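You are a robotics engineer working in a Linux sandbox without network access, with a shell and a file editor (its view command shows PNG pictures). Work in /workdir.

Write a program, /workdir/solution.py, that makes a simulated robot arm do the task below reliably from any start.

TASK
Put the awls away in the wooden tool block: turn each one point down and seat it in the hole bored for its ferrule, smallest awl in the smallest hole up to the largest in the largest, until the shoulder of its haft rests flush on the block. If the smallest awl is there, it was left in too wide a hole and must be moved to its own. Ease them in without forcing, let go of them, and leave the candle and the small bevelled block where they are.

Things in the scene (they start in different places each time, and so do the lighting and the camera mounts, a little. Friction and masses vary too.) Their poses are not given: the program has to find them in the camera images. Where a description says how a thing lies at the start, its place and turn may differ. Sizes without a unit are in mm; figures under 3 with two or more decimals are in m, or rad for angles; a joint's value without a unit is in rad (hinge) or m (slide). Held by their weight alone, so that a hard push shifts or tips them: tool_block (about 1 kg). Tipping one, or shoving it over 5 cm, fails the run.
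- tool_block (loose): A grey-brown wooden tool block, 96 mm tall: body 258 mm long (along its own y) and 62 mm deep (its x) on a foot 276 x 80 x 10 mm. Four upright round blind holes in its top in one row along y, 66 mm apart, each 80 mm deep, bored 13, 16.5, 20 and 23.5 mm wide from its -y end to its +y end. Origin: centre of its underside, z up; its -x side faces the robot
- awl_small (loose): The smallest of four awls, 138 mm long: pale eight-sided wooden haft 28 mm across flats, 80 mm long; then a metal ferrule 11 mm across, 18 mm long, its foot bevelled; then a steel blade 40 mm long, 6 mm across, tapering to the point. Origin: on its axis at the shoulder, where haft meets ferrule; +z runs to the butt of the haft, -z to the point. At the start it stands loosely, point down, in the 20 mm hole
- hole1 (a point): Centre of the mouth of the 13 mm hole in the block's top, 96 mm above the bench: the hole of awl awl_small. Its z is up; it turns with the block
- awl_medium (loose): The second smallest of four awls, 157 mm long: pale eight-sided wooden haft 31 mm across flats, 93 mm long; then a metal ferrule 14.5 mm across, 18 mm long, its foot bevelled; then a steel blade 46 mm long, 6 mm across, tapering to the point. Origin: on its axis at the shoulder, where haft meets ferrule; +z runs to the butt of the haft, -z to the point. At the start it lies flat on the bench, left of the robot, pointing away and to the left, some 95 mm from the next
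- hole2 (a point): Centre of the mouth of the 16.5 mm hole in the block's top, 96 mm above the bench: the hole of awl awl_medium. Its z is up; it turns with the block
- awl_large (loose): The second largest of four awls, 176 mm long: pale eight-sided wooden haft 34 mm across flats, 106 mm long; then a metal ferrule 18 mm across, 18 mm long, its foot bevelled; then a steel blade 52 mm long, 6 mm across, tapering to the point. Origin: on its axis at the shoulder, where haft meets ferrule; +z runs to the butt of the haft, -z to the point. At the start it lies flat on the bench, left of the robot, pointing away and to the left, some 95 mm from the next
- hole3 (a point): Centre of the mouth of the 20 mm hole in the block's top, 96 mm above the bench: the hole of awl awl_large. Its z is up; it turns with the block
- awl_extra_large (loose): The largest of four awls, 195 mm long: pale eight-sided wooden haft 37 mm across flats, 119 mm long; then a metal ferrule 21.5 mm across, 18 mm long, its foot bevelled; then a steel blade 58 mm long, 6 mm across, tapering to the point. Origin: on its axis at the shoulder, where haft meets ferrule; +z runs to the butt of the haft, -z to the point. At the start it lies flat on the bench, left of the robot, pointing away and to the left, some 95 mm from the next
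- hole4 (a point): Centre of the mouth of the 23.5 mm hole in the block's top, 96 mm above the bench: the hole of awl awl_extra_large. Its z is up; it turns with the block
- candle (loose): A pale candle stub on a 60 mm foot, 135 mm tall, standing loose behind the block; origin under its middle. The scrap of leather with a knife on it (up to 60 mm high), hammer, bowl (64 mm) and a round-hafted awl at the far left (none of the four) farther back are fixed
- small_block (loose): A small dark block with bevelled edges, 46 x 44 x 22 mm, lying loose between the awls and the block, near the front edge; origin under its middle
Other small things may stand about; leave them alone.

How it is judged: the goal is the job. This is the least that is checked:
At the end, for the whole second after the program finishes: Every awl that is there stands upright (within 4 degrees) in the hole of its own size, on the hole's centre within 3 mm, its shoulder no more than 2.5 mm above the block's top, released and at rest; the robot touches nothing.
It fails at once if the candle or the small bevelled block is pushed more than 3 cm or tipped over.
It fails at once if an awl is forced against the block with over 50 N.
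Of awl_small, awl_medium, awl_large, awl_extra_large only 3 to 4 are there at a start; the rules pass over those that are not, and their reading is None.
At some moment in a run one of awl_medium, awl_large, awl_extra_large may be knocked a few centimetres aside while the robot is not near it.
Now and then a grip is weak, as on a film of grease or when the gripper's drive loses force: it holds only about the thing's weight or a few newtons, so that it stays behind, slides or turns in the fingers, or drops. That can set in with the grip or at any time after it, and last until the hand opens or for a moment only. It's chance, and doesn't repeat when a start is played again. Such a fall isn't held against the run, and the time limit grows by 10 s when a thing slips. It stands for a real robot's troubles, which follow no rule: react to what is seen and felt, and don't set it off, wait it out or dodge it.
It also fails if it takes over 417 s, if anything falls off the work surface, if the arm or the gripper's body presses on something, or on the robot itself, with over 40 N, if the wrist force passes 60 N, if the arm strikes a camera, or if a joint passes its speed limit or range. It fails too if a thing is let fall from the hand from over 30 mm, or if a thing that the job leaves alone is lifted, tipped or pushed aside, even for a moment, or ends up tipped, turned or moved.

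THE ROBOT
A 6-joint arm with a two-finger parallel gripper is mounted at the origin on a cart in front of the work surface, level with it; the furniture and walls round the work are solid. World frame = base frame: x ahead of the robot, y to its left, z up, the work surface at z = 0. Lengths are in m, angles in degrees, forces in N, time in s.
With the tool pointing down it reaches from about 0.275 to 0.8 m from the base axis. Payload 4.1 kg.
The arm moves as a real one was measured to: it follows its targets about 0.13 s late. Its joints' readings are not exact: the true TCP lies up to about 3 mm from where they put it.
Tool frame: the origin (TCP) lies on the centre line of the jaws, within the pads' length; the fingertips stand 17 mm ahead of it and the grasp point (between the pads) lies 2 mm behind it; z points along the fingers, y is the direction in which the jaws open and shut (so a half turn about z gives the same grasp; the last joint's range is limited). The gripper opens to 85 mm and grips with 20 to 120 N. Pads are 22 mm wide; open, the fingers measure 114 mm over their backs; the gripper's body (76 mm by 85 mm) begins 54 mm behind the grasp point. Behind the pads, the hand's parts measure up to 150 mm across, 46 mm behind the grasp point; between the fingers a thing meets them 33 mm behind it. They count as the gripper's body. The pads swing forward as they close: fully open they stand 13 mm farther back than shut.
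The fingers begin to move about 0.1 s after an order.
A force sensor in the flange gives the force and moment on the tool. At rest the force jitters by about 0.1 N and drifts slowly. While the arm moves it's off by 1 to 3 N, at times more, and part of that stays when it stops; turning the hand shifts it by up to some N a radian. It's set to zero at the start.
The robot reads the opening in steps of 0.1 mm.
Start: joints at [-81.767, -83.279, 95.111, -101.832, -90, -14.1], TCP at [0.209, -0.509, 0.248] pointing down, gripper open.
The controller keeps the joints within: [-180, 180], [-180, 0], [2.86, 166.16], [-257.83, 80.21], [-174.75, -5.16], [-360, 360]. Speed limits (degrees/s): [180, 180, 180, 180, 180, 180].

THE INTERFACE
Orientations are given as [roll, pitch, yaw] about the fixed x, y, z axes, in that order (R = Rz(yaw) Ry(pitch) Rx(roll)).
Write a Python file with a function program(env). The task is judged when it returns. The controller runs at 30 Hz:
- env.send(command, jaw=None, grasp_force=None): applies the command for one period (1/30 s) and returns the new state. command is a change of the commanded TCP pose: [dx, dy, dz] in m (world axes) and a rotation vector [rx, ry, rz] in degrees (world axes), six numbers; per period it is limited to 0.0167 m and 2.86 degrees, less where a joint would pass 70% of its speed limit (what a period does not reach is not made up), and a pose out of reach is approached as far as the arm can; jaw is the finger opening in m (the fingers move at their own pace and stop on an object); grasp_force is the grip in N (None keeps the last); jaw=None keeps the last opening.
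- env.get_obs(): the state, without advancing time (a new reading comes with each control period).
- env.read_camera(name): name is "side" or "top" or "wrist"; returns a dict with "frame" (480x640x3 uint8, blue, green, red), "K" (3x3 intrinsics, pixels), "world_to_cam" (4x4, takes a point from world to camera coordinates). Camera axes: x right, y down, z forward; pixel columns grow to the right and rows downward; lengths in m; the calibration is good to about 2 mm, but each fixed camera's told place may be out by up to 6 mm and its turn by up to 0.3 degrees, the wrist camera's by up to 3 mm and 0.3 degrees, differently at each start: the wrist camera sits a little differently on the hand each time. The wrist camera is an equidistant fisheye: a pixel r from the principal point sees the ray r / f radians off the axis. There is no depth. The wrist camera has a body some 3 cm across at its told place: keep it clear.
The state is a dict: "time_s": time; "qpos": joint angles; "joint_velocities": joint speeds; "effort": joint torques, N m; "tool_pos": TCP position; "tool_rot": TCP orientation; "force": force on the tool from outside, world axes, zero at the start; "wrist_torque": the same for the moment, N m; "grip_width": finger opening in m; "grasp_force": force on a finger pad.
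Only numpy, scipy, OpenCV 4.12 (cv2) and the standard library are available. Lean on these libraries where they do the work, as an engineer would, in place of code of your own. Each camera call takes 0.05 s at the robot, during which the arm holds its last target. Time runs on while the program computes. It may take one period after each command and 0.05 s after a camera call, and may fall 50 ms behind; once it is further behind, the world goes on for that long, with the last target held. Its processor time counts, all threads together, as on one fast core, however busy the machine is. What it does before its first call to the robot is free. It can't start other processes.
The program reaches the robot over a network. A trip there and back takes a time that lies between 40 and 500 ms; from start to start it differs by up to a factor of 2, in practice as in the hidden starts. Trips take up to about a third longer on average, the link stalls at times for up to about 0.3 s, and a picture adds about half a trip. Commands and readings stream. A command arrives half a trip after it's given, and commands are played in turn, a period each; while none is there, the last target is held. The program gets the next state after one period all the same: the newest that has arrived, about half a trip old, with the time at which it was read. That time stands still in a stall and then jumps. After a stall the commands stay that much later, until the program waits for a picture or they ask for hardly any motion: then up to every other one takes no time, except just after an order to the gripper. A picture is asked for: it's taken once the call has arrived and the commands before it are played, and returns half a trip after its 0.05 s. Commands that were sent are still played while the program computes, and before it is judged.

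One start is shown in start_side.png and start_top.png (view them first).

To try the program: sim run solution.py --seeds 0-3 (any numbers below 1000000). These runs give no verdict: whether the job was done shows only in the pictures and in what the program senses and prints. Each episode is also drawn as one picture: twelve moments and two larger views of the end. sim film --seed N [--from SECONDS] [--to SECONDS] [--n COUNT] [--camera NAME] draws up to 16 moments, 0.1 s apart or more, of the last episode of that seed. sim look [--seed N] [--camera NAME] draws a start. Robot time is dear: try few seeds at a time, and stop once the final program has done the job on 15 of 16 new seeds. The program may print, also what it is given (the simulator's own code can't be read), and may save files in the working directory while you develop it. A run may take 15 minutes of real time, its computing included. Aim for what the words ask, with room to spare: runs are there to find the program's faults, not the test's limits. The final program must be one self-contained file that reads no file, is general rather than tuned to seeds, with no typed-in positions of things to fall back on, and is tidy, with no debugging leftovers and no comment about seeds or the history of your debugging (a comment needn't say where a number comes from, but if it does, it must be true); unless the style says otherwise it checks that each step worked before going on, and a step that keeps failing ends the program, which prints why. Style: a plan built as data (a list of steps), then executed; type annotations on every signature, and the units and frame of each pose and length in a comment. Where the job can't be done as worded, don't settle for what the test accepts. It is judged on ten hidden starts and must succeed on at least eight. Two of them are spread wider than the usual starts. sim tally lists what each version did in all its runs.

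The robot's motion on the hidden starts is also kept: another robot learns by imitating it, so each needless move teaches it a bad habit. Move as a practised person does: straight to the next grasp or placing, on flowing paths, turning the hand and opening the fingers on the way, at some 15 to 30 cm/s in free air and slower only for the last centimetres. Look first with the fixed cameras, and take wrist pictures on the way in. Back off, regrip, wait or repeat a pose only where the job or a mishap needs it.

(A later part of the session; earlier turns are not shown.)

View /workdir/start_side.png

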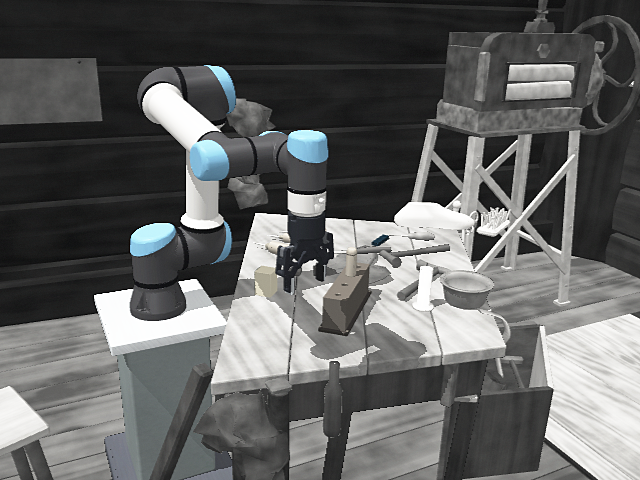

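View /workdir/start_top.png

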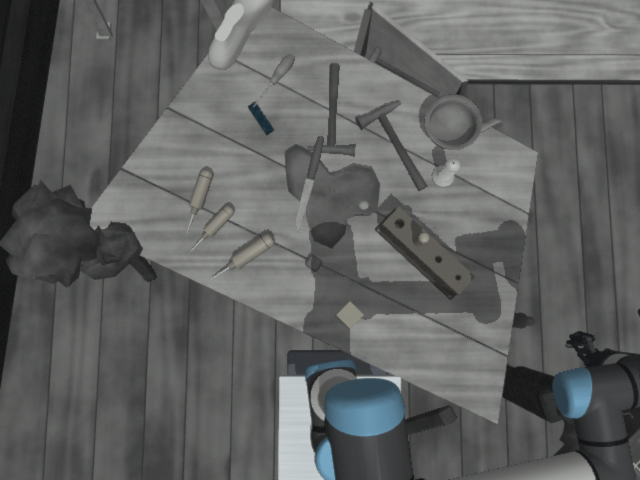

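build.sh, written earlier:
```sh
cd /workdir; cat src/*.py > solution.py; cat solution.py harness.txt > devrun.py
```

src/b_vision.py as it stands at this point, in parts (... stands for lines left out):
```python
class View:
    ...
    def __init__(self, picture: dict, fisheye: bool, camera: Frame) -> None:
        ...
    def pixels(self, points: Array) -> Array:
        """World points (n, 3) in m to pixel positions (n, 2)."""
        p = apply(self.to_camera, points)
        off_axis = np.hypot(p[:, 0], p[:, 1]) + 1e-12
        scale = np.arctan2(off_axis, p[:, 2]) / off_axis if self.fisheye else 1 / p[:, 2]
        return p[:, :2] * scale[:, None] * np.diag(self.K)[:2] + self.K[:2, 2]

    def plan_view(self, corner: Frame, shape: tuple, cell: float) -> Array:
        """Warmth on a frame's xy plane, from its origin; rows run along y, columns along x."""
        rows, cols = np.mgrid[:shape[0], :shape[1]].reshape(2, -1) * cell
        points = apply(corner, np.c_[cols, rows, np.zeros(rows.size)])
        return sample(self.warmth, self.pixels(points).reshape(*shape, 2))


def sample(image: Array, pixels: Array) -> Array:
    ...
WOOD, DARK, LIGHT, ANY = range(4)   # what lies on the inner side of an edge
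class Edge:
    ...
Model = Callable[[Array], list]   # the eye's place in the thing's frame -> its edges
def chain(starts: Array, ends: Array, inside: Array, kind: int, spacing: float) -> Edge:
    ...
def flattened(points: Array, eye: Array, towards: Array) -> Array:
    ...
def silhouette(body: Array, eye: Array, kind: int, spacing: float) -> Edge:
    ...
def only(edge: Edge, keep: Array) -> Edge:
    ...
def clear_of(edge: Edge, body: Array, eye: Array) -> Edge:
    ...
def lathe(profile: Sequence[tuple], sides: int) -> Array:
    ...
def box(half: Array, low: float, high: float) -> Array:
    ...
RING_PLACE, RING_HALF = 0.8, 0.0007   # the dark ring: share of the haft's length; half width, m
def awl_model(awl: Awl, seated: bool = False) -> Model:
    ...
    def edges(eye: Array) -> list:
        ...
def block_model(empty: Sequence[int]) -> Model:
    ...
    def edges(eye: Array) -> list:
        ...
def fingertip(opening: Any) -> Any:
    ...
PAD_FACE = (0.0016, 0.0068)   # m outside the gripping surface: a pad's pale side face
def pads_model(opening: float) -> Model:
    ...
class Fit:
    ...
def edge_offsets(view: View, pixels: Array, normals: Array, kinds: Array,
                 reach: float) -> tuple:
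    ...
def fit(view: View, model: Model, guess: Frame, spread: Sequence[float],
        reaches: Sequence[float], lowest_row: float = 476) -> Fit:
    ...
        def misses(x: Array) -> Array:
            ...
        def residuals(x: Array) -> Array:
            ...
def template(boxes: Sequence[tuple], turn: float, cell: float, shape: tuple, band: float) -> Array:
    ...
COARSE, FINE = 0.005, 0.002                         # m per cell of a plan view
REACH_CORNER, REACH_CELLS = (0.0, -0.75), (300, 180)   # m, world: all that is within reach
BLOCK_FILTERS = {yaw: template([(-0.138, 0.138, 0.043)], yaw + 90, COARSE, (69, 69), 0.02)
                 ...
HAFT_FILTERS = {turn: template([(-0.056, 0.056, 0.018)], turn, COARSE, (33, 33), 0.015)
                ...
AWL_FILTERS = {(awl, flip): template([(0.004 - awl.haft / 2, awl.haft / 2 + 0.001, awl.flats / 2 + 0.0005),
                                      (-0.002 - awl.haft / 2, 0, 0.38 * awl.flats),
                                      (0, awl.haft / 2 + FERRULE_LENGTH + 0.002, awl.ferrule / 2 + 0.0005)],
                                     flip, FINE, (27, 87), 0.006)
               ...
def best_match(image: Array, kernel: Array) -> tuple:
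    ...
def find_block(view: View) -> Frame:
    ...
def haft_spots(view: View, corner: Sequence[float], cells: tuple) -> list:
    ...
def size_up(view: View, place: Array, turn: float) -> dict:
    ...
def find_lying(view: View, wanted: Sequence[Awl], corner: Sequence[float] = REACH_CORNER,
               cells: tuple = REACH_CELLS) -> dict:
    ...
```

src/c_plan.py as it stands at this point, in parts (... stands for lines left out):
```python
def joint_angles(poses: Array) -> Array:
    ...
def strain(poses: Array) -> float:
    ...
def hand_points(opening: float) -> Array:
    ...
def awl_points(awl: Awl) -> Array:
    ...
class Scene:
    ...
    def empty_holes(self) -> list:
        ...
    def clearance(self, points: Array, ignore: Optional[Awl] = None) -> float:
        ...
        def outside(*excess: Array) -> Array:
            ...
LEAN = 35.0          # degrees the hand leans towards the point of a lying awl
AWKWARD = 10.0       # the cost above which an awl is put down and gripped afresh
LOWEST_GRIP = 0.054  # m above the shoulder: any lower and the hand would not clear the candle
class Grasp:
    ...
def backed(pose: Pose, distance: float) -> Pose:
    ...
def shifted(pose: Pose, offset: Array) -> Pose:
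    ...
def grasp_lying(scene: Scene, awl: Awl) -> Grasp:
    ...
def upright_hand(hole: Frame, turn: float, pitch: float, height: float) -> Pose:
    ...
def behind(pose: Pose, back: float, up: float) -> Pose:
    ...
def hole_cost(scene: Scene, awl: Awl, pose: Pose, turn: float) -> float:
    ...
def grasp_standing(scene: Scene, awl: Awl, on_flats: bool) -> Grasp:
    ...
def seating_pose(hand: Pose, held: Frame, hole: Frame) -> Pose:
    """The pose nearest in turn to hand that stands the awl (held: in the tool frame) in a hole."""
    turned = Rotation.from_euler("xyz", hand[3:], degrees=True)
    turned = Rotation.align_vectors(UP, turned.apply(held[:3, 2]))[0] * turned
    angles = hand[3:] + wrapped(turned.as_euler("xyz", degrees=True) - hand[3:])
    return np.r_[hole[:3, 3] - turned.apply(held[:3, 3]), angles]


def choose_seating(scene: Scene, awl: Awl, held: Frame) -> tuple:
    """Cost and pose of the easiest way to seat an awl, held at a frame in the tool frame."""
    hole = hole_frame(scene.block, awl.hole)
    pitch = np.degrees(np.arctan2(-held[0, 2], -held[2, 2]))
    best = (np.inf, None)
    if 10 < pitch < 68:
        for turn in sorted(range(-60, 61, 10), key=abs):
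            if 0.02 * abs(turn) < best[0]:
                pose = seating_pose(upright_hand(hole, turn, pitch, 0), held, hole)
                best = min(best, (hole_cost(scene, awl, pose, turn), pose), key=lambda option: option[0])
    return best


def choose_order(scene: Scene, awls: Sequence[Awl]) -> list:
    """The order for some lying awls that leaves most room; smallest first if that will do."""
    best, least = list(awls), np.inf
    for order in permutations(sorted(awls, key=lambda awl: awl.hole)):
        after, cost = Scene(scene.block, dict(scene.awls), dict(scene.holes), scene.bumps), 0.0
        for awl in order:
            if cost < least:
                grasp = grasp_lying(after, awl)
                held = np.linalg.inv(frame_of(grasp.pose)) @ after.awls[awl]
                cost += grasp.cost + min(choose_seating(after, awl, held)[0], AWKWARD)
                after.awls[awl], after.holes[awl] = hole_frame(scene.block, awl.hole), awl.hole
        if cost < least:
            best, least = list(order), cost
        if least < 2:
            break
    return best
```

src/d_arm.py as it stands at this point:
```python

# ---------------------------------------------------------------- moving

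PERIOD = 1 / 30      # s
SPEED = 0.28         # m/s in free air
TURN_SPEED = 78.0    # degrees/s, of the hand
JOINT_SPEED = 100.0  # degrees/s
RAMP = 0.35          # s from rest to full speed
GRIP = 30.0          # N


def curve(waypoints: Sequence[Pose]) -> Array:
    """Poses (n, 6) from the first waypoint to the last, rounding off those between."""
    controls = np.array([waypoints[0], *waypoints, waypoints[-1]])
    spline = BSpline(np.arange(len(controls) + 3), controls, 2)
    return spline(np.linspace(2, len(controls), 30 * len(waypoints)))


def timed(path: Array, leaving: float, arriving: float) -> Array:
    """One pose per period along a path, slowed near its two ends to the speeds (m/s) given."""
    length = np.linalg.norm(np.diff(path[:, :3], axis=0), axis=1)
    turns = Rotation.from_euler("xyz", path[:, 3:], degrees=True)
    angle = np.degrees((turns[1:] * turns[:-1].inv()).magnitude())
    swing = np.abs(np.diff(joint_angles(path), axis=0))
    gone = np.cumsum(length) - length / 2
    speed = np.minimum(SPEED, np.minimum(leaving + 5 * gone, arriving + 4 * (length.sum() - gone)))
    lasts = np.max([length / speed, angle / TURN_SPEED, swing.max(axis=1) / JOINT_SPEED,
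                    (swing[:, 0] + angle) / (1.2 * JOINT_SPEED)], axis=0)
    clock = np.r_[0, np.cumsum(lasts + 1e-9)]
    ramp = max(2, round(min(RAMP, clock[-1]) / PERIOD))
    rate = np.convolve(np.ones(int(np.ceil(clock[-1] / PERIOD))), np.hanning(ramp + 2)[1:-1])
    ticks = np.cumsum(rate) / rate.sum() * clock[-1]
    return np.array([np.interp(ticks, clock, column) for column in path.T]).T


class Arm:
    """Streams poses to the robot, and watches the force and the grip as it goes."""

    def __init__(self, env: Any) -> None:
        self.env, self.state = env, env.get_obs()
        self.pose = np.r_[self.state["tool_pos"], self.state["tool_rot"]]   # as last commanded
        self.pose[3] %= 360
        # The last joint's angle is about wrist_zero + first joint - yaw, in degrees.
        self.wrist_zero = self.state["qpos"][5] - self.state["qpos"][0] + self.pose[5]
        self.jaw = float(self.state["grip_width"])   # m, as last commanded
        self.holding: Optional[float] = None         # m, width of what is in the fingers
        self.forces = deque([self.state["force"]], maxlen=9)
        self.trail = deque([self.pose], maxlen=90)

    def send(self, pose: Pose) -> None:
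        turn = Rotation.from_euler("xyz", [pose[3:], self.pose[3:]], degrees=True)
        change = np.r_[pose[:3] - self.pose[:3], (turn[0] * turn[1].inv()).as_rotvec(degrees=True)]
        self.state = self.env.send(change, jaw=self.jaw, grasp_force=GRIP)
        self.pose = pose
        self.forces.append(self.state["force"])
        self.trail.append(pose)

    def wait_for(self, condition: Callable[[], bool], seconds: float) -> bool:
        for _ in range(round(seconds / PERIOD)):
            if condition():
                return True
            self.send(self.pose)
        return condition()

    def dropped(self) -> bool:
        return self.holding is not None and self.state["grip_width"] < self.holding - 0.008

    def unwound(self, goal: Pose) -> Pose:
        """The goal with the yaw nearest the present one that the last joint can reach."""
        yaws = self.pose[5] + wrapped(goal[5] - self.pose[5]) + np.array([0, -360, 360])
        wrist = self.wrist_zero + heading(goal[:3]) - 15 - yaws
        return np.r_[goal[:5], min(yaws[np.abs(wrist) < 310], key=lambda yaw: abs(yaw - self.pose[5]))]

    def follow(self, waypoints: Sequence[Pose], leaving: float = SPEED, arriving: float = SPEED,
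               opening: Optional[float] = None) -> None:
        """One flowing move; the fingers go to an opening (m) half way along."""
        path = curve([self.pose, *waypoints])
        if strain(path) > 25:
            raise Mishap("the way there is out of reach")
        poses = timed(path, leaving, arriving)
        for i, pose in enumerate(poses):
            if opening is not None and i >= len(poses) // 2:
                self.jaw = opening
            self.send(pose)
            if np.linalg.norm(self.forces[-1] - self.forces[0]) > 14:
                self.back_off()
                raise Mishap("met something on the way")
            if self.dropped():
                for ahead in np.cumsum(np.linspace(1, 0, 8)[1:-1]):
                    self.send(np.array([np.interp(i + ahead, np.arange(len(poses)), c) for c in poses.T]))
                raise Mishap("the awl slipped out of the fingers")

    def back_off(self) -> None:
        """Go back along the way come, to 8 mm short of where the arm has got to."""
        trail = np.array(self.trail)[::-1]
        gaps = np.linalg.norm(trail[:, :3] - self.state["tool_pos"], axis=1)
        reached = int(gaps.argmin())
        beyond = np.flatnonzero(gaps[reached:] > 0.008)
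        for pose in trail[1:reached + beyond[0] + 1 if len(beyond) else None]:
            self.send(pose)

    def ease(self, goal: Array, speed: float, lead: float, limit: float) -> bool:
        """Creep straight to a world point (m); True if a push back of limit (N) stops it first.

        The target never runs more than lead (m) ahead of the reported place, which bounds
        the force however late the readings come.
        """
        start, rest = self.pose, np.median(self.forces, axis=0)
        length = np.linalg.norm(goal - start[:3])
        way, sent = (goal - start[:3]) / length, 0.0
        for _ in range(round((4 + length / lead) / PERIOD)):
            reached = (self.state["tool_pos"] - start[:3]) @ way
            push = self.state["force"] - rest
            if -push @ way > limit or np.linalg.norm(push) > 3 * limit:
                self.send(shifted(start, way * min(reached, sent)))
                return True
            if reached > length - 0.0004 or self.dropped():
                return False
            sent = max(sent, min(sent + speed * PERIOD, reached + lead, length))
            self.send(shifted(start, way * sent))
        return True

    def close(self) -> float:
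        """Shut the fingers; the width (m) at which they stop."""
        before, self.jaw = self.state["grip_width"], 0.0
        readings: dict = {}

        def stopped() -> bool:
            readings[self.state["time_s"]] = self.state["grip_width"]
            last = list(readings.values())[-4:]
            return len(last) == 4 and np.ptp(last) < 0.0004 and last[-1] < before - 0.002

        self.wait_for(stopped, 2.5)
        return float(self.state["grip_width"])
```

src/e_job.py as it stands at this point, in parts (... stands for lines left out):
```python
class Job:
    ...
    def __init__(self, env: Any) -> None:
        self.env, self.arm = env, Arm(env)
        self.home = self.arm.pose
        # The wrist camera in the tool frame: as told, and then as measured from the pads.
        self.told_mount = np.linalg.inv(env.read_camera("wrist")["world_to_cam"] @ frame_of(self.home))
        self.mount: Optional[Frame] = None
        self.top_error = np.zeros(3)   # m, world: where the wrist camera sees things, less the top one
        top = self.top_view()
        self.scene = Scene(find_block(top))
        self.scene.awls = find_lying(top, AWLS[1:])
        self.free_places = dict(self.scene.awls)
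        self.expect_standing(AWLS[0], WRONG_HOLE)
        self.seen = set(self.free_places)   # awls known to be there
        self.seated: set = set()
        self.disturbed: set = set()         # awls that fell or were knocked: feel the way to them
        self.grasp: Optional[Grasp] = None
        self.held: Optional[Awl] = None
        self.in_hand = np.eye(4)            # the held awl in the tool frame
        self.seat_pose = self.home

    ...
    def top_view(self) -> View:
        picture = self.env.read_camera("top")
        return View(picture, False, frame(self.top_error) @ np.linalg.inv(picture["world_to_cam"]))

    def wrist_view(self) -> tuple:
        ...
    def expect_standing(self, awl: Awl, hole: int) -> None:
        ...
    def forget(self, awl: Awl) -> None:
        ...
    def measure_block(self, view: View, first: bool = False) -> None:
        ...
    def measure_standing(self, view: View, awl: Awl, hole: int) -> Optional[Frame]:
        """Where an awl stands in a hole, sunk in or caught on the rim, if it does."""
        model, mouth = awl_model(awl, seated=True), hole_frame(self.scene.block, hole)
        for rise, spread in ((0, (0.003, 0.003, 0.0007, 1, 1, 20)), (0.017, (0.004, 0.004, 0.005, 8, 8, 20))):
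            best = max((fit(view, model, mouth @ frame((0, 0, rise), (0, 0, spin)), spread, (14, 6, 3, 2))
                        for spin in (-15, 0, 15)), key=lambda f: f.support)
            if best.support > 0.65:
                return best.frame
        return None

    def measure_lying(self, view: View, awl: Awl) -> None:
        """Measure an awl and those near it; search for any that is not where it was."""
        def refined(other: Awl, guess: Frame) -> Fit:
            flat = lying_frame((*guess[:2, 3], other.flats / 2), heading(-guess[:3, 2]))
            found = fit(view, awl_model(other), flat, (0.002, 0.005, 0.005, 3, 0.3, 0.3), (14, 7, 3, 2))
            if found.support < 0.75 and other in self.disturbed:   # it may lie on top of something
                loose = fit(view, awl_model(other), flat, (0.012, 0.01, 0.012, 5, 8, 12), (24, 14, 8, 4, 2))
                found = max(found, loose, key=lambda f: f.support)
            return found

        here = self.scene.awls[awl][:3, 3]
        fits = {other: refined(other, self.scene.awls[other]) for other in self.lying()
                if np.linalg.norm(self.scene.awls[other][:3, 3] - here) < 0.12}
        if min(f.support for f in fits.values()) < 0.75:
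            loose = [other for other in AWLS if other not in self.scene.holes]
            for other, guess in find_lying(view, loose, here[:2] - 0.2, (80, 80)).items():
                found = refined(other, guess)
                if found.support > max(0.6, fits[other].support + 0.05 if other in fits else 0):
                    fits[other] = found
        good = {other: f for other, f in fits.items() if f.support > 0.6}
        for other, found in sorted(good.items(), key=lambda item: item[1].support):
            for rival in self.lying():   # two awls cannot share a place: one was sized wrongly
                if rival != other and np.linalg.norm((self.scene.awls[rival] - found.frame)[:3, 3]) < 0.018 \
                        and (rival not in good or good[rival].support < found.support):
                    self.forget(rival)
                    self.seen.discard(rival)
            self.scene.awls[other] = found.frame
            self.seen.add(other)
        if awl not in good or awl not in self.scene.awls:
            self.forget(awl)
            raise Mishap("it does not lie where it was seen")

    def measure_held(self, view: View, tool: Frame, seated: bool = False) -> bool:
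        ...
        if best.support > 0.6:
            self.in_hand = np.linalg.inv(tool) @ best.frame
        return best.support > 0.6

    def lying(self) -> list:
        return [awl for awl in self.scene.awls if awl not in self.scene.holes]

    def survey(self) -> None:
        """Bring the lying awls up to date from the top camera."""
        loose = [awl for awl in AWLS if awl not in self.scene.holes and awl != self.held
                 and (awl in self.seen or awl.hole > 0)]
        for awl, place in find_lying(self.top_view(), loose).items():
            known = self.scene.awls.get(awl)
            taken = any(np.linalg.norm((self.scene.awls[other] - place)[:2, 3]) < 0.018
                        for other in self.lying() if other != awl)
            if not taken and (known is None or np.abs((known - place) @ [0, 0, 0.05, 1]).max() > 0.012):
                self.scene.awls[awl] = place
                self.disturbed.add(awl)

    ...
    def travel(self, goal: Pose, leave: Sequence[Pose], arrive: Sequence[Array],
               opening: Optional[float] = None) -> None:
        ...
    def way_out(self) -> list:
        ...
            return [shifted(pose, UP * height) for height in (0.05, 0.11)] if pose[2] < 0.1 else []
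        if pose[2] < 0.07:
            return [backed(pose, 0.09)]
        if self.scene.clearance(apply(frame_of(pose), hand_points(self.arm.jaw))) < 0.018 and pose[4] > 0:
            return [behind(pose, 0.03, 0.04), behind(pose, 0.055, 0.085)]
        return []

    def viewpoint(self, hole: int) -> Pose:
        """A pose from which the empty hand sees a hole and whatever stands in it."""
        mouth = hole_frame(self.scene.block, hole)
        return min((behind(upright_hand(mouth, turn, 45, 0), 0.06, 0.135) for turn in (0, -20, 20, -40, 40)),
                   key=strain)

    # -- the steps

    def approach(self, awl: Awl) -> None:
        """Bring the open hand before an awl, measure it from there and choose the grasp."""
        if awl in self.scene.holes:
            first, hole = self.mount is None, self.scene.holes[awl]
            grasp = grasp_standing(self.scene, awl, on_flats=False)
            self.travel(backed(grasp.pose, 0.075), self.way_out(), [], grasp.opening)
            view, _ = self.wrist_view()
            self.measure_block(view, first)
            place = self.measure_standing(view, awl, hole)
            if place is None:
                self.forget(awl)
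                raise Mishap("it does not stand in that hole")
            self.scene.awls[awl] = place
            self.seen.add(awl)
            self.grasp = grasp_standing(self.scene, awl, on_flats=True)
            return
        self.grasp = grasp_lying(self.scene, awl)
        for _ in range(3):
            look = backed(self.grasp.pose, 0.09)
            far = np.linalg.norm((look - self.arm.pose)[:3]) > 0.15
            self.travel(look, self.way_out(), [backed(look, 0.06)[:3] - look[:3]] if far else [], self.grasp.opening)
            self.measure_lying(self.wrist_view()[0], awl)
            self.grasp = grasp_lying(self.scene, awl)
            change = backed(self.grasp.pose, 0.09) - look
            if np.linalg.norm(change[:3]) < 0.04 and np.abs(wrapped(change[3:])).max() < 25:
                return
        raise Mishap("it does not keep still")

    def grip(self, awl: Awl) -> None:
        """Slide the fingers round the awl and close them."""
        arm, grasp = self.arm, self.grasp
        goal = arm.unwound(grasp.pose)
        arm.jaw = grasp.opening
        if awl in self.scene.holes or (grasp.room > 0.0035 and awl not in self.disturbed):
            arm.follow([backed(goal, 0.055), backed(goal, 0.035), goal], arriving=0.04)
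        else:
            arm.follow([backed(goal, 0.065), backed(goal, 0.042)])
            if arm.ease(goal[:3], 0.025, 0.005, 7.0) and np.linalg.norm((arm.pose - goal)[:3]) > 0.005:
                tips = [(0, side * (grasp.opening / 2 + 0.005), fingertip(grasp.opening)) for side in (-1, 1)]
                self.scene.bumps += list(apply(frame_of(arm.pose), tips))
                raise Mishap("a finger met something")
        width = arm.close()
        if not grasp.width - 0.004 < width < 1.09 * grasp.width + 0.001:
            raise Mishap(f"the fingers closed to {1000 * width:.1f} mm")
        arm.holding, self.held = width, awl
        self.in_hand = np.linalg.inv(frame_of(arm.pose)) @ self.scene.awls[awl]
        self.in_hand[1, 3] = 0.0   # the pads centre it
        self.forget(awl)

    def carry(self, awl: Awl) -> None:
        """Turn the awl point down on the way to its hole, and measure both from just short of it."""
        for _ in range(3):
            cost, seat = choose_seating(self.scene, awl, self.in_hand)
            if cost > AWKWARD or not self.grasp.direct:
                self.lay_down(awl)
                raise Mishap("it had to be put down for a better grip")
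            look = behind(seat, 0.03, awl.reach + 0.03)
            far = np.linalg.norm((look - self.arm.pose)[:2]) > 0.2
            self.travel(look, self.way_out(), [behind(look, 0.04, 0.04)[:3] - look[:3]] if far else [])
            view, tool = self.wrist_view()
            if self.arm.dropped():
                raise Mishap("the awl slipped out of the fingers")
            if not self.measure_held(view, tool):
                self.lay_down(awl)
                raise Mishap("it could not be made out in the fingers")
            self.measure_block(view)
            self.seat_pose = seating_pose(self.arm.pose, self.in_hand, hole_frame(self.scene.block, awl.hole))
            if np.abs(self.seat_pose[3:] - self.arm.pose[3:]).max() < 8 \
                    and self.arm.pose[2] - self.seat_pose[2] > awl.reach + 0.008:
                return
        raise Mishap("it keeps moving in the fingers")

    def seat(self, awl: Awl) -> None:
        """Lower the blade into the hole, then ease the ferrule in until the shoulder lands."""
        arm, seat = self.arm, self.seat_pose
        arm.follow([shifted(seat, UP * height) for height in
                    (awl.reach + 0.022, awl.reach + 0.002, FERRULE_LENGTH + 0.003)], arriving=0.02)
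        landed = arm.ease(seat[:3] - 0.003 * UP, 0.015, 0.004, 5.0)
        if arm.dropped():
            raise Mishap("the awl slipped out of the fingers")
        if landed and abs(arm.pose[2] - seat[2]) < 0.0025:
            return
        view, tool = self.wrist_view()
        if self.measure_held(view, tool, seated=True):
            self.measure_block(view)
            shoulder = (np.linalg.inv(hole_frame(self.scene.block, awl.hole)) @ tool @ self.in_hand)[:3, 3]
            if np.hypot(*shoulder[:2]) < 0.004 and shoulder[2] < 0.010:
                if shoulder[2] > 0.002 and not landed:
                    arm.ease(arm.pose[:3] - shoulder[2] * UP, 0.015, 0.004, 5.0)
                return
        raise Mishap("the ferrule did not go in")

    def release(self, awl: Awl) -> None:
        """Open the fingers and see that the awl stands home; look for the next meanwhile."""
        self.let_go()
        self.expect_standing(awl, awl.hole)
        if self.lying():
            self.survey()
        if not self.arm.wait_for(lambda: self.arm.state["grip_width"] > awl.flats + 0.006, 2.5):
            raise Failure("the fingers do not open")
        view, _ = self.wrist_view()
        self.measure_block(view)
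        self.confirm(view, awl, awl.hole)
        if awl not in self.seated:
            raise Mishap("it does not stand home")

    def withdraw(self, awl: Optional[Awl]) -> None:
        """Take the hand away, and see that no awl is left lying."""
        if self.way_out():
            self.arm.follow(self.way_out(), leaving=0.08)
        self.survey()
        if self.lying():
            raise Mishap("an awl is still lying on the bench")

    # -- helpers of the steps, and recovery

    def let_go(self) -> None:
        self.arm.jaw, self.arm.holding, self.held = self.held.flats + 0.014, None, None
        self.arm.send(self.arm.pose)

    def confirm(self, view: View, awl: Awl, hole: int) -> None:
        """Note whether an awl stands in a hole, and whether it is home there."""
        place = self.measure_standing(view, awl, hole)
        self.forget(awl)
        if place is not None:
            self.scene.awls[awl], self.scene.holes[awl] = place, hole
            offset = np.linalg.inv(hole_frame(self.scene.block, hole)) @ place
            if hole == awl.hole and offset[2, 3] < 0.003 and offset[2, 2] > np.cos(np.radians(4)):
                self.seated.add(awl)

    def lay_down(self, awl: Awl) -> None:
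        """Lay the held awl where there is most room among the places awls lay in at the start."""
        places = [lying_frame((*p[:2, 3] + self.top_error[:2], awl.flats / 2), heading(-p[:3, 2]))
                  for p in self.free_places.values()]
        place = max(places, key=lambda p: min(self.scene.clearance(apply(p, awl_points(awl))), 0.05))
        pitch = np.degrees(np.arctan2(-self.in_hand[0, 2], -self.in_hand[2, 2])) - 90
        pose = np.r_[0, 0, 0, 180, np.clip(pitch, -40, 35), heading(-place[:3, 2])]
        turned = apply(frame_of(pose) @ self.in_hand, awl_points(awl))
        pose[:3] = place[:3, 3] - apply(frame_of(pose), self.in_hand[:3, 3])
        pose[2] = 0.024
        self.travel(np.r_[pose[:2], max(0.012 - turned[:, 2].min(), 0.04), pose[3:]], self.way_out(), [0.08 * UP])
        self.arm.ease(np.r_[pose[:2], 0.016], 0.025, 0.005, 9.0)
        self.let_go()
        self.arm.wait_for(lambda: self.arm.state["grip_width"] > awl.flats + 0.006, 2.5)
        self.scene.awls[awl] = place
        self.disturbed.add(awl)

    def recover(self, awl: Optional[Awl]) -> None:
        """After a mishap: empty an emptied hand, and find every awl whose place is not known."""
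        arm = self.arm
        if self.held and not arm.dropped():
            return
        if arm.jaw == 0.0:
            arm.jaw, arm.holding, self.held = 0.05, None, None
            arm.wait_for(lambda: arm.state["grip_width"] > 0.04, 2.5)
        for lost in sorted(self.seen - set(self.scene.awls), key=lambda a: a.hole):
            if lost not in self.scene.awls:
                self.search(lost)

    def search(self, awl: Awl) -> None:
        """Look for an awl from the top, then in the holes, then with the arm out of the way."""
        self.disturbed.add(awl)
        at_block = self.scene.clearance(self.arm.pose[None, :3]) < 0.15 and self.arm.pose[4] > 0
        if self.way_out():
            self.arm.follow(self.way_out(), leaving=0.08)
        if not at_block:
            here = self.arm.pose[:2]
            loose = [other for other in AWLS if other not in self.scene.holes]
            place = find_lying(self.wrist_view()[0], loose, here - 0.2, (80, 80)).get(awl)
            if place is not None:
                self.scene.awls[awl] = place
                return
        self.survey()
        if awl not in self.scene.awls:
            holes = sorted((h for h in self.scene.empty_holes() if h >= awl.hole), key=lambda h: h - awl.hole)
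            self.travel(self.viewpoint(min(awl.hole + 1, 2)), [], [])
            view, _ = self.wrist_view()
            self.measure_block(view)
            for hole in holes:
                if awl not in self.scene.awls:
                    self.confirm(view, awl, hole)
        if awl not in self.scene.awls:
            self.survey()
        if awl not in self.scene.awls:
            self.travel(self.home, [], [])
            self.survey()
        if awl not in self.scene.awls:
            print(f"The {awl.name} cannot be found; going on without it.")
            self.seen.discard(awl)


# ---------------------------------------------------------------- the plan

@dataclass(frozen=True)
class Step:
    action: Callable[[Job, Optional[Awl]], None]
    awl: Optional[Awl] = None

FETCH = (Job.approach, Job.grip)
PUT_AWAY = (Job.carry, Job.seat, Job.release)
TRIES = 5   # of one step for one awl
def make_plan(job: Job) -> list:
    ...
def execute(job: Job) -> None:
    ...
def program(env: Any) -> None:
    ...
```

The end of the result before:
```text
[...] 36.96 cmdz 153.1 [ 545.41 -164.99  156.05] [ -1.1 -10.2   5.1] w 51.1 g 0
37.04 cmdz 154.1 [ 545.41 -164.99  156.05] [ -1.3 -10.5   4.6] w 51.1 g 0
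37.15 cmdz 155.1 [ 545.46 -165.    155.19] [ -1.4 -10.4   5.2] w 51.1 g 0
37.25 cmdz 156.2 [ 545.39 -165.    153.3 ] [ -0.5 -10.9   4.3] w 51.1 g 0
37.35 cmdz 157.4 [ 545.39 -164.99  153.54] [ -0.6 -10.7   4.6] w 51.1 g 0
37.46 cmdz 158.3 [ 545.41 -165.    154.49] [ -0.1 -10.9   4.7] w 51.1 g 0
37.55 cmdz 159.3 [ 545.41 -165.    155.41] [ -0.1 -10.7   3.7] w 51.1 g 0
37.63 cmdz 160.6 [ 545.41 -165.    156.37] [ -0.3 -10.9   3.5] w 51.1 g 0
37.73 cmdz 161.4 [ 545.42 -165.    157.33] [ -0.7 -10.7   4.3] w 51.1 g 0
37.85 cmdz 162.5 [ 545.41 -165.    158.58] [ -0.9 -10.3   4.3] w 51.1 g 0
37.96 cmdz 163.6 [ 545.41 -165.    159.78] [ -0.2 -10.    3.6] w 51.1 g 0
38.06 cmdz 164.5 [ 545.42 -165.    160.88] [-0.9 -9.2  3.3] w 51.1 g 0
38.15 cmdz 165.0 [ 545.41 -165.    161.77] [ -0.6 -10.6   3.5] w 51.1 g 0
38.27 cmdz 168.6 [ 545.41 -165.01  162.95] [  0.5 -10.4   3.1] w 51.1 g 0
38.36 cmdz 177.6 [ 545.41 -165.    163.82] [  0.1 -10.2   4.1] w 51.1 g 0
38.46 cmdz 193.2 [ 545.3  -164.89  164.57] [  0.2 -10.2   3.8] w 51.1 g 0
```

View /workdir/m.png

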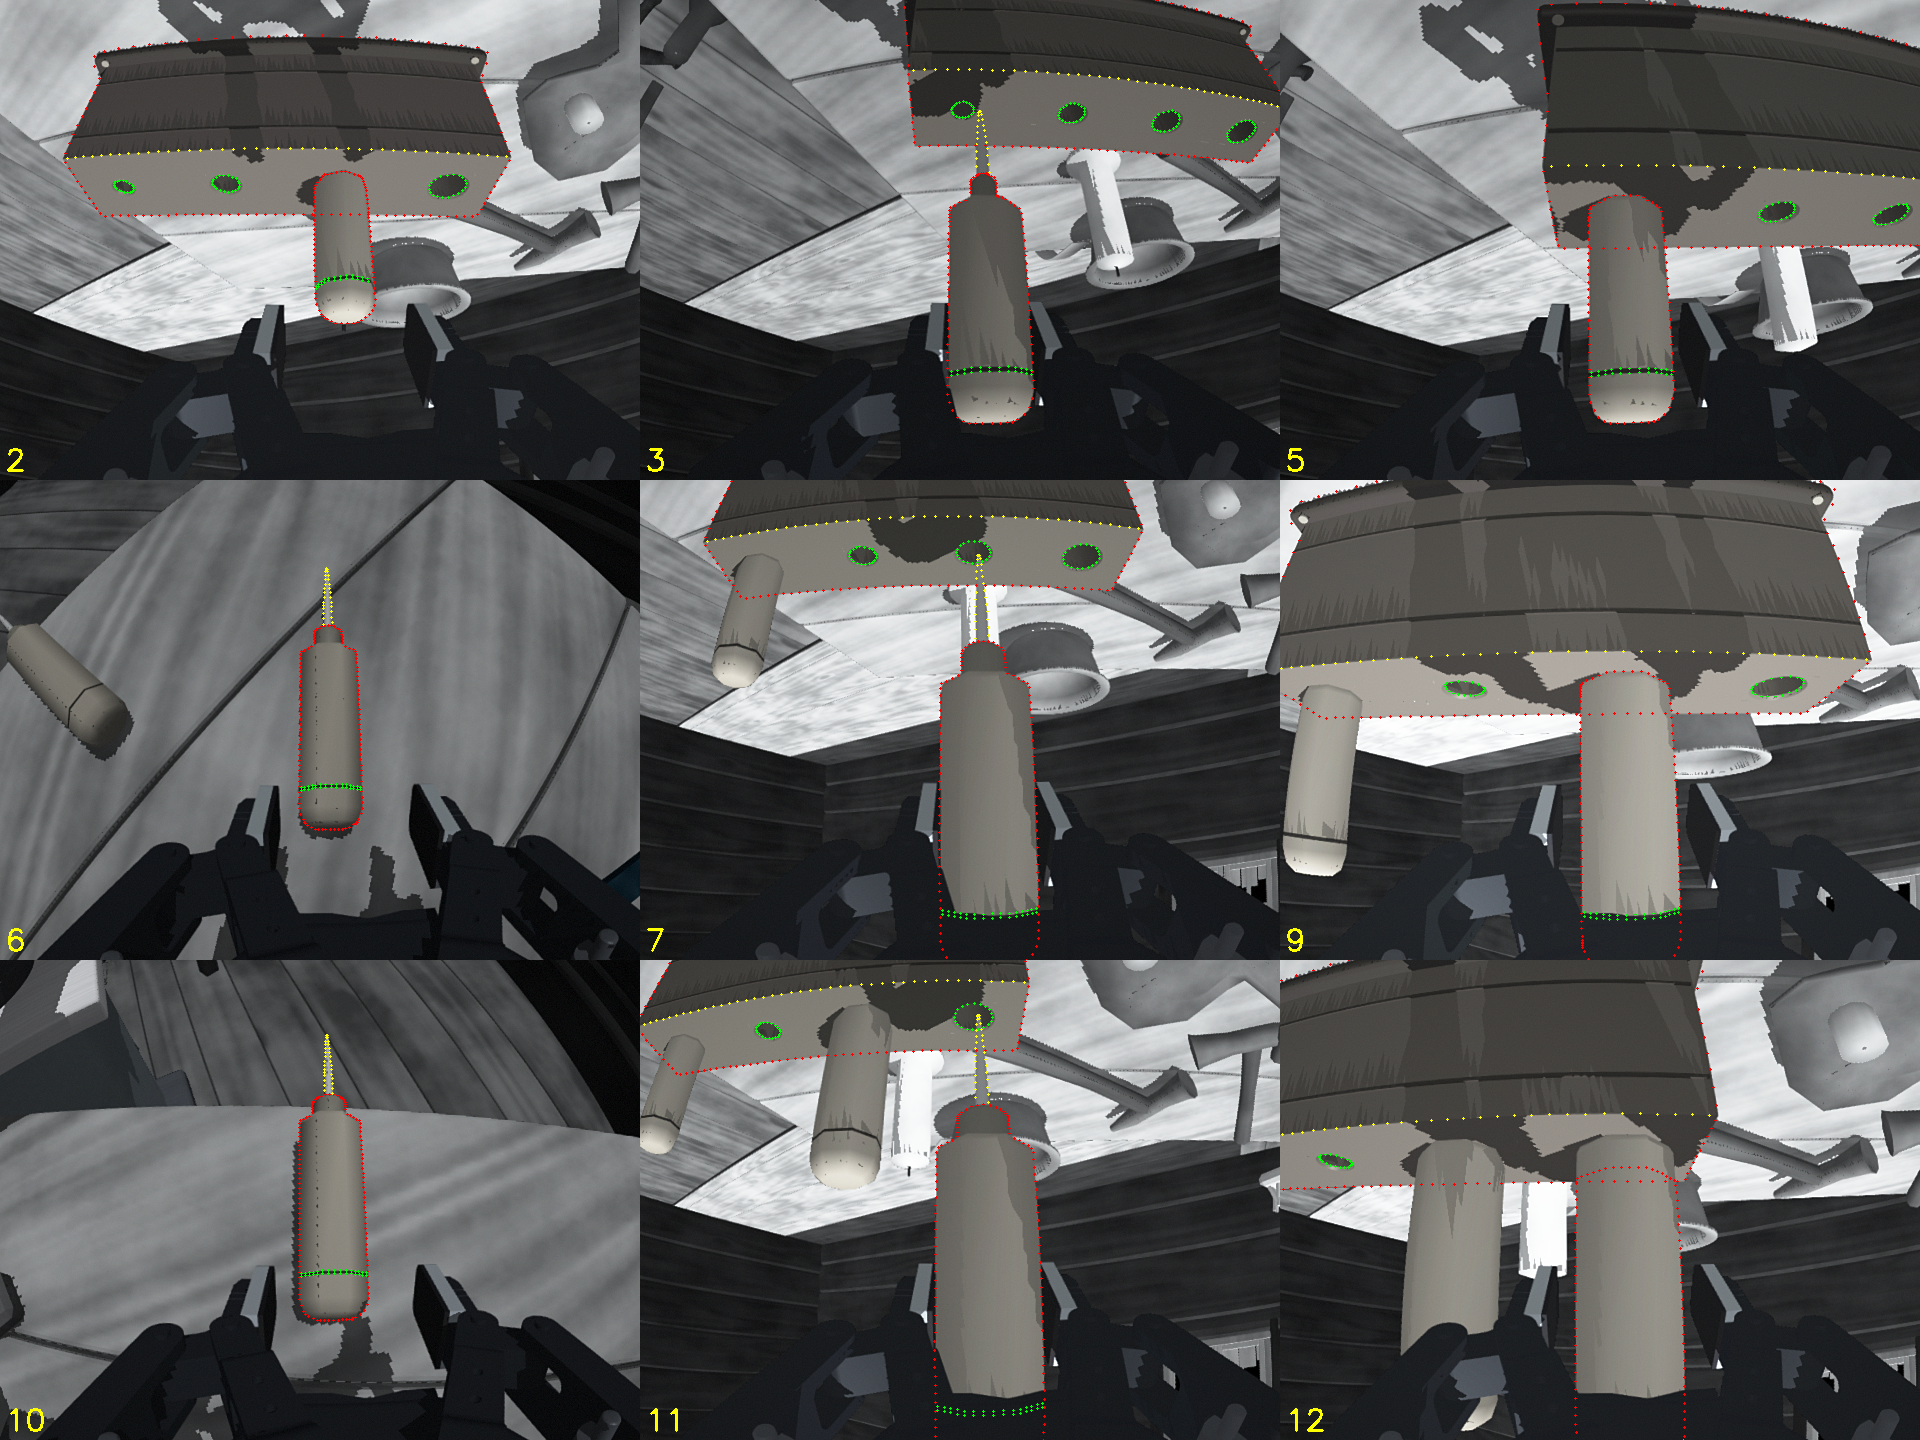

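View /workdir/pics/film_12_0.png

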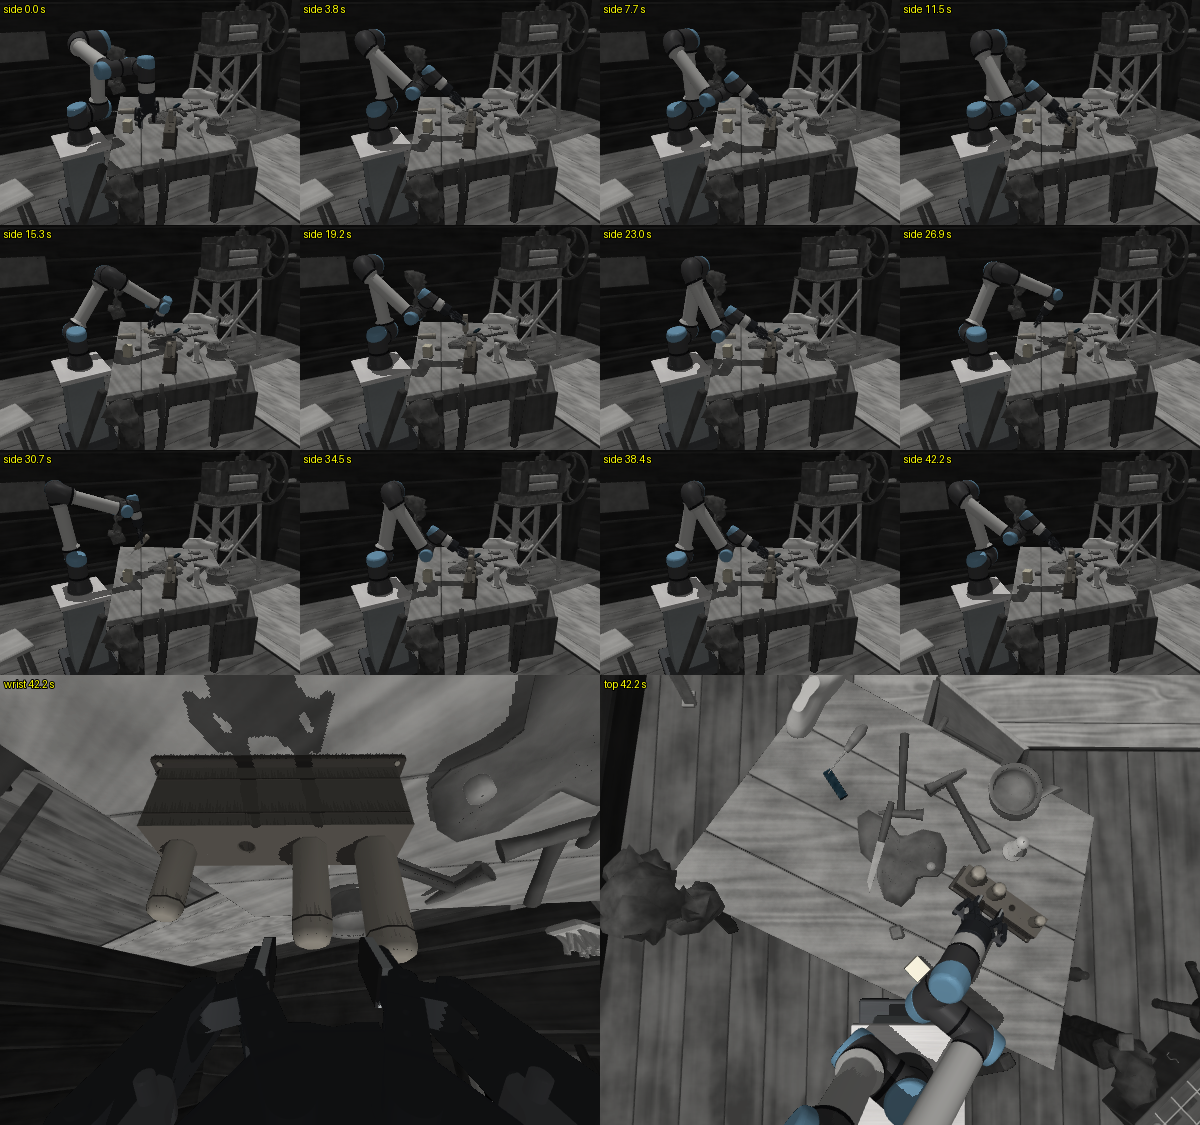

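```bash
cd /workdir; cat > ed.py <<'E'
def rep(f,*pairs):
    s=open(f).read()
    for a,b in zip(pairs[::2],pairs[1::2]):
        assert s.count(a)==1,(s.count(a),a)
        s=s.replace(a,b)
    open(f,'w').write(s)
def between(f,a,b,new):
    s=open(f).read();i=s.index(a);j=s.index(b,i);open(f,'w').write(s[:i]+new+s[j:])
E
python3 - <<'E'
from ed import *
rep('src/b_vision.py','''    def plan_view(''','''    def blank(self, corners: Array) -> None:
        """Take the warmth out of a convex body, given by its corners in m in the world."""
        cv2.fillConvexPoly(self.warmth, cv2.convexHull(self.pixels(corners).round().astype(np.int32)), 0)

    def plan_view(''')
between('src/c_plan.py','def choose_seating','def choose_order','''def choose_seating(scene: Scene, awl: Awl, held: Frame, wish: float = 0.0) -> tuple:
    """Cost and pose of the easiest way to seat an awl, held at a frame in the tool frame.

    wish: the turn of the hand from square to the block to keep if possible, in degrees.
    """
    hole = hole_frame(scene.block, awl.hole)
    pitch = np.degrees(np.arctan2(-held[0, 2], -held[2, 2]))
    best = (np.inf, None)
    if 10 < pitch < 68:
        for turn in sorted(range(-60, 61, 10), key=abs):
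            if 0.02 * abs(turn) < best[0]:
                pose = seating_pose(upright_hand(hole, wish + turn, pitch, 0), held, hole)
                best = min(best, (hole_cost(scene, awl, pose, turn), pose), key=lambda option: option[0])
    return best


''')
rep('src/d_arm.py',"        poses = timed(path, leaving, arriving)\n","        poses = timed(path, leaving, arriving)\n        self.forces.clear()\n        self.trail = [self.pose]\n",
"self.trail = deque([self.pose], maxlen=90)","self.trail = [self.pose]                     # the poses of the present move",
"if np.linalg.norm(self.forces[-1] - self.forces[0]) > 14:","if i > 12 and np.linalg.norm(self.forces[-1] - self.forces[0]) > 14:")
between('src/d_arm.py','    def ease(','    def close(','''    def ease(self, goal: Array, limit: float) -> bool:
        """Creep straight to a world point (m); True if a push back of limit (N) stops it first.

        The target runs only 2 to 5 mm ahead of the reported place, the less the nearer the
        goal, which bounds the force however late the readings come.
        """
        start, rest = self.pose, np.median(self.forces, axis=0)
        length = np.linalg.norm(goal - start[:3])
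        way, sent = (goal - start[:3]) / length, 0.0
        for _ in range(round((5 + length / 0.004) / PERIOD)):
            reached = (self.state["tool_pos"] - start[:3]) @ way
            push = self.state["force"] - rest
            if -push @ way > limit or np.linalg.norm(push) > 3 * limit:
                self.send(shifted(start, way * min(reached, sent)))
                return True
            if reached > length - 0.0004 or self.dropped():
                return False
            lead = np.clip(0.5 * (length - reached - 0.003), 0.002, 0.005)
            sent = max(sent, min(sent + CREEP * PERIOD, reached + lead, length))
            self.send(shifted(start, way * sent))
        return True

''')
rep('src/d_arm.py',"TURN_SPEED =","CREEP = 0.018        # m/s when feeling for contact\nTURN_SPEED =")
J='src/e_job.py'
rep(J,"arm.ease(goal[:3], 0.025, 0.005, 7.0)","arm.ease(goal[:3], 7.0)","0.003 * UP, 0.015, 0.004, 5.0)","0.003 * UP, 4.5)","shoulder[2] * UP, 0.015, 0.004, 5.0)","shoulder[2] * UP, 4.5)","0.016], 0.025, 0.005, 9.0)","0.016], 9.0)",
"landed and abs(arm.pose[2] - seat[2]) < 0.0025","landed and abs(arm.pose[2] - seat[2]) < 0.003",
"            cost, seat = choose_seating(self.scene, awl, self.in_hand)\n","""            turn = wrapped(self.arm.pose[5] - heading(-self.scene.block[:3, 0]))
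            cost, seat = choose_seating(self.scene, awl, self.in_hand, turn if self.arm.pose[4] > 10 else 0.0)
""",
"""            loose = [other for other in AWLS if other not in self.scene.holes]
            for other, guess in find_lying(view, loose, here[:2] - 0.2, (80, 80)).items():
""","""            for other, guess in self.find_loose(view, here).items():
""",
"""        loose = [awl for awl in AWLS if awl not in self.scene.holes and awl != self.held
                 and (awl in self.seen or awl.hole > 0)]
        for awl, place in find_lying(self.top_view(), loose).items():
""","""        for awl, place in self.find_loose(self.top_view()).items():
""",
"    def survey(self)",'''    def find_loose(self, view: View, near: Optional[Array] = None) -> dict:
        """The awls that lie on the bench in a picture: all, or those near a world point (m)."""
        view.blank(apply(self.scene.block, box(BLOCK_HALF + 0.006, 0, BLOCK_TOP)))
        for awl in self.scene.holes:
            view.blank(apply(self.scene.awls[awl], box(np.full(2, 0.022), 0, awl.haft)))
        loose = [awl for awl in AWLS if awl not in self.scene.holes and awl != self.held
                 and (awl in self.seen or awl != AWLS[0])]
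        return find_lying(view, loose) if near is None else find_lying(view, loose, near[:2] - 0.2, (80, 80))

    def survey(self)''',
"""        self.in_hand[1, 3] = 0.0   # the pads centre it
""","""        self.in_hand[1, 3] = 0.0   # the pads centre it
        self.taken_from = self.scene.awls[awl], self.scene.holes.get(awl)
""",
"        self.seat_pose = self.home\n","        self.taken_from = np.eye(4), None   # its frame before, and its hole if it stood in one\n        self.seat_pose = self.home\n",
"offset[2, 3] < 0.003 and","offset[2, 3] < 0.005 and",
"""            if best.support > 0.65:
                return best.frame
""","""            upper_haft = view.pixels(apply(best.frame, np.outer(np.linspace(0.55, 0.75, 9), UP * awl.haft)))
            if best.support > (0.5 if np.median(sample(view.warmth, upper_haft[None])) > 0.05 else 0.75):
                return best.frame
""")
between(J,"    def viewpoint(","    # -- the steps",'''    def inspect_holes(self, awls: Sequence[Awl], anywhere: bool) -> None:
        """Stand back before the block and see whether some awls are home, or anywhere in it."""
        middle = self.scene.block @ frame(UP * BLOCK_TOP)
        spots = [behind(upright_hand(middle, turn, pitch, 0), 0.05, 0.17)
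                 for turn in (0, -20, 20) for pitch in (40, 30)]
        self.travel(min(spots, key=strain), self.way_out(), [])
        view, _ = self.wrist_view()
        self.measure_block(view)
        for awl in awls:
            self.forget(awl)
            for hole in self.scene.empty_holes():
                if awl not in self.scene.awls and (hole == awl.hole or anywhere):
                    self.confirm(view, awl, hole)

''')
between(J,"    def release(","    def confirm(",'''    def release(self, awl: Awl) -> None:
        """Open the fingers, looking for the next awl meanwhile."""
        self.let_go()
        self.expect_standing(awl, awl.hole)
        self.seated.add(awl)
        if self.lying():
            self.survey()
        self.await_opening(awl)

    def withdraw(self, awl: Optional[Awl]) -> None:
        """Take the hand away; see that every awl stands home and none is left lying."""
        self.inspect_holes(list(self.seated), anywhere=False)
        self.survey()
        if self.lying() or self.seen - self.seated:
            raise Mishap("not every awl stands home")

    # -- helpers of the steps, and recovery

    def let_go(self) -> None:
        self.arm.jaw, self.arm.holding, self.held = self.held.flats + 0.014, None, None
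        self.arm.send(self.arm.pose)

    def await_opening(self, awl: Awl) -> None:
        if not self.arm.wait_for(lambda: self.arm.state["grip_width"] > awl.flats + 0.004, 3.0):
            raise Failure("the fingers do not open")

''')
rep(J,"        self.forget(awl)\n        if place is not None:","        if place is not None:",
"        self.arm.wait_for(lambda: self.arm.state[\"grip_width\"] > awl.flats + 0.006, 2.5)\n","        self.await_opening(awl)\n",
"""        picture = self.env.read_camera("top")
""","""        picture = self.env.read_camera("top")
        self.arm.state = self.env.get_obs()
""")
between(J,"    def recover(","# ---------------------------------------------------------------- the plan",'''    def recover(self, awl: Optional[Awl]) -> None:
        """After a mishap: open a hand that holds nothing, and find each awl that is astray."""
        arm = self.arm
        if self.held and not arm.dropped():
            return
        if self.held:
            place, hole = self.taken_from
            if np.linalg.norm((arm.state["tool_pos"] - self.grasp.pose[:3])[:2]) < 0.03:   # it stayed behind
                self.scene.awls[self.held] = place
                if hole is not None:
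                    self.scene.holes[self.held] = hole
            self.disturbed.add(self.held)
            self.let_go()
            self.await_opening(awl)
        elif arm.jaw == 0.0:
            arm.jaw = self.grasp.opening
            arm.wait_for(lambda: arm.state["grip_width"] > arm.jaw - 0.002, 3.0)
        for lost in sorted(self.seen, key=lambda other: other.hole):
            if lost in self.seen and lost not in self.scene.awls:
                self.search(lost)

    def search(self, awl: Awl) -> None:
        """Look for an awl from the top, then in the holes, then with the arm out of the way."""
        self.disturbed.add(awl)
        self.survey()
        if awl not in self.scene.awls:
            self.inspect_holes([awl], anywhere=True)
        if awl not in self.scene.awls:
            self.survey()
        if awl not in self.scene.awls:
            self.travel(self.home, [], [])
            self.survey()
        if awl not in self.scene.awls:
            print(f"The {awl.name} cannot be found; going on without it.")
            self.seen.discard(awl)


''')
rep('harness.txt',"        if f.__name__=='release': print('     offset',(np.linalg.inv(hole_frame(job.scene.block,awl.hole))@job.scene.awls[awl])[:3,3].round(4)*1e3,'block',job.scene.block[:3,3].round(4)*1e3)\n","",
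"    name=f'd","    j=_J[0];print('  final',[(a.hole,((np.linalg.inv(hole_frame(j.scene.block,h))@j.scene.awls[a])[:3,3]*1e3).round(1).tolist()) for a,h in j.scene.holes.items()])\n    name=f'd",
"'rpy',job.seat_pose[3:].round(1),'t',job.arm.state['time_s'])","'rpy',job.seat_pose[3:].round(1),'t %.1f'%job.arm.state['time_s'],'Fxy before contact %.1f'%max(np.linalg.norm((l[2]['force']-_LOG[_EV[-1][2]][2]['force'])[:2]) for l in _LOG[_EV[-1][2]:-6]))")
E
sh build.sh; sim run devrun.py --seeds 1-4
```

```text
seed 1: ran (37.88 s, 0.75 s of it while the program computed)
  peaks (forces smoothed over 0.04 s; joint_speed as a share of its limit): {'wrist_N': 17.21, 'joint_speed': 0.68}
  printed:
      seat 0 dz 1.7 rpy [ 180.2   45.5 -211. ] t 10.5 Fxy before contact 2.1
      seat 2 dz 0.8 rpy [ 180.1   55.4 -244.6] t 22.0 Fxy before contact 3.2
      seat 3 dz 1.3 rpy [ 179.9   55.3 -224.8] t 33.8 Fxy before contact 3.3
    Seated: small awl, large awl, extra large awl
      final [(3, [0.7, -0.3, 0.2]), (2, [0.5, 0.3, -0.1]), (0, [0.7, -0.7, 0.2])]
    d/run_224937692.pkl mount [0.9 1.7 0.6]
seed 2: ran (55.51 s, 0.78 s of it while the program computed)
  peaks (forces smoothed over 0.04 s; joint_speed as a share of its limit): {'wrist_N': 14.2, 'joint_speed': 0.64}
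  printed:
      seat 0 dz 2.1 rpy [ 180.8   45.6 -200.4] t 11.3 Fxy before contact 3.2
      seat 1 dz 1.4 rpy [ 180.5   55.2 -221.5] t 24.3 Fxy before contact 2.9
      seat 2 dz 0.6 rpy [ 180.4   55.6 -221.5] t 37.5 Fxy before contact 3.1
      seat 3 dz 0.7 rpy [ 180.5   62.3 -221.3] t 51.1 Fxy before contact 2.7
    Seated: small awl, medium awl, large awl, extra large awl
      final [(1, [1.6, -0.8, -0.5]), (0, [1.2, -0.7, -0.9]), (3, [0.1, 0.5, 0.3]), (2, [0.5, -0.1, 0.0])]
    d/run_224978860.pkl mount [ 2.  -0.7 -0.5]
seed 3: ran (54.6 s, 0.96 s of it while the program computed)
  peaks (forces smoothed over 0.04 s; joint_speed as a share of its limit): {'wrist_N': 13.74, 'joint_speed': 0.65}
  printed:
      seat 0 dz 1.7 rpy [ 179.8   45.6 -223. ] t 10.2 Fxy before contact 2.4
      seat 1 dz 1.4 rpy [ 180.2   55.2 -218.2] t 22.7 Fxy before contact 2.2
      seat 2 dz 0.7 rpy [ 179.8   55.6 -218.4] t 34.4 Fxy before contact 3.1
      seat 3 dz 0.5 rpy [ 179.9   55.5 -218.3] t 50.7 Fxy before contact 2.2
    Seated: small awl, medium awl, large awl, extra large awl
      final [(2, [0.0, -0.4, -0.1]), (1, [1.2, -0.3, -0.4]), (0, [0.6, -0.1, -0.1]), (3, [-0.0, -0.2, -0.1])]
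    d/run_224971515.pkl mount [-0.5 -0.5  1.2]
seed 4: ran (39.09 s, 0.79 s of it while the program computed)
  peaks (forces smoothed over 0.04 s; joint_speed as a share of its limit): {'wrist_N': 14.37, 'joint_speed': 0.66}
  printed:
      seat 0 dz 1.8 rpy [ 180.    45.9 -214.4] t 10.5 Fxy before contact 2.1
      seat 2 dz 1.0 rpy [ 180.1   55.7 -231.5] t 23.0 Fxy before contact 2.8
      seat 3 dz 0.7 rpy [ 179.8   55.6 -231.7] t 35.0 Fxy before contact 2.6
    Seated: small awl, large awl, extra large awl
      final [(2, [1.5, 0.0, -0.4]), (3, [1.2, 0.5, -0.5]), (0, [0.7, -0.2, -0.2])]
    d/run_224948980.pkl mount [-0.9 -0.3 -2.3]
seed 1 drawn, picture: /workdir/pics/film_16_1.png
seed 2 drawn, picture: /workdir/pics/film_16_2.png
seed 3 drawn, picture: /workdir/pics/film_16_3.png
seed 4 drawn, picture: /workdir/pics/film_16_4.png
4 run
```

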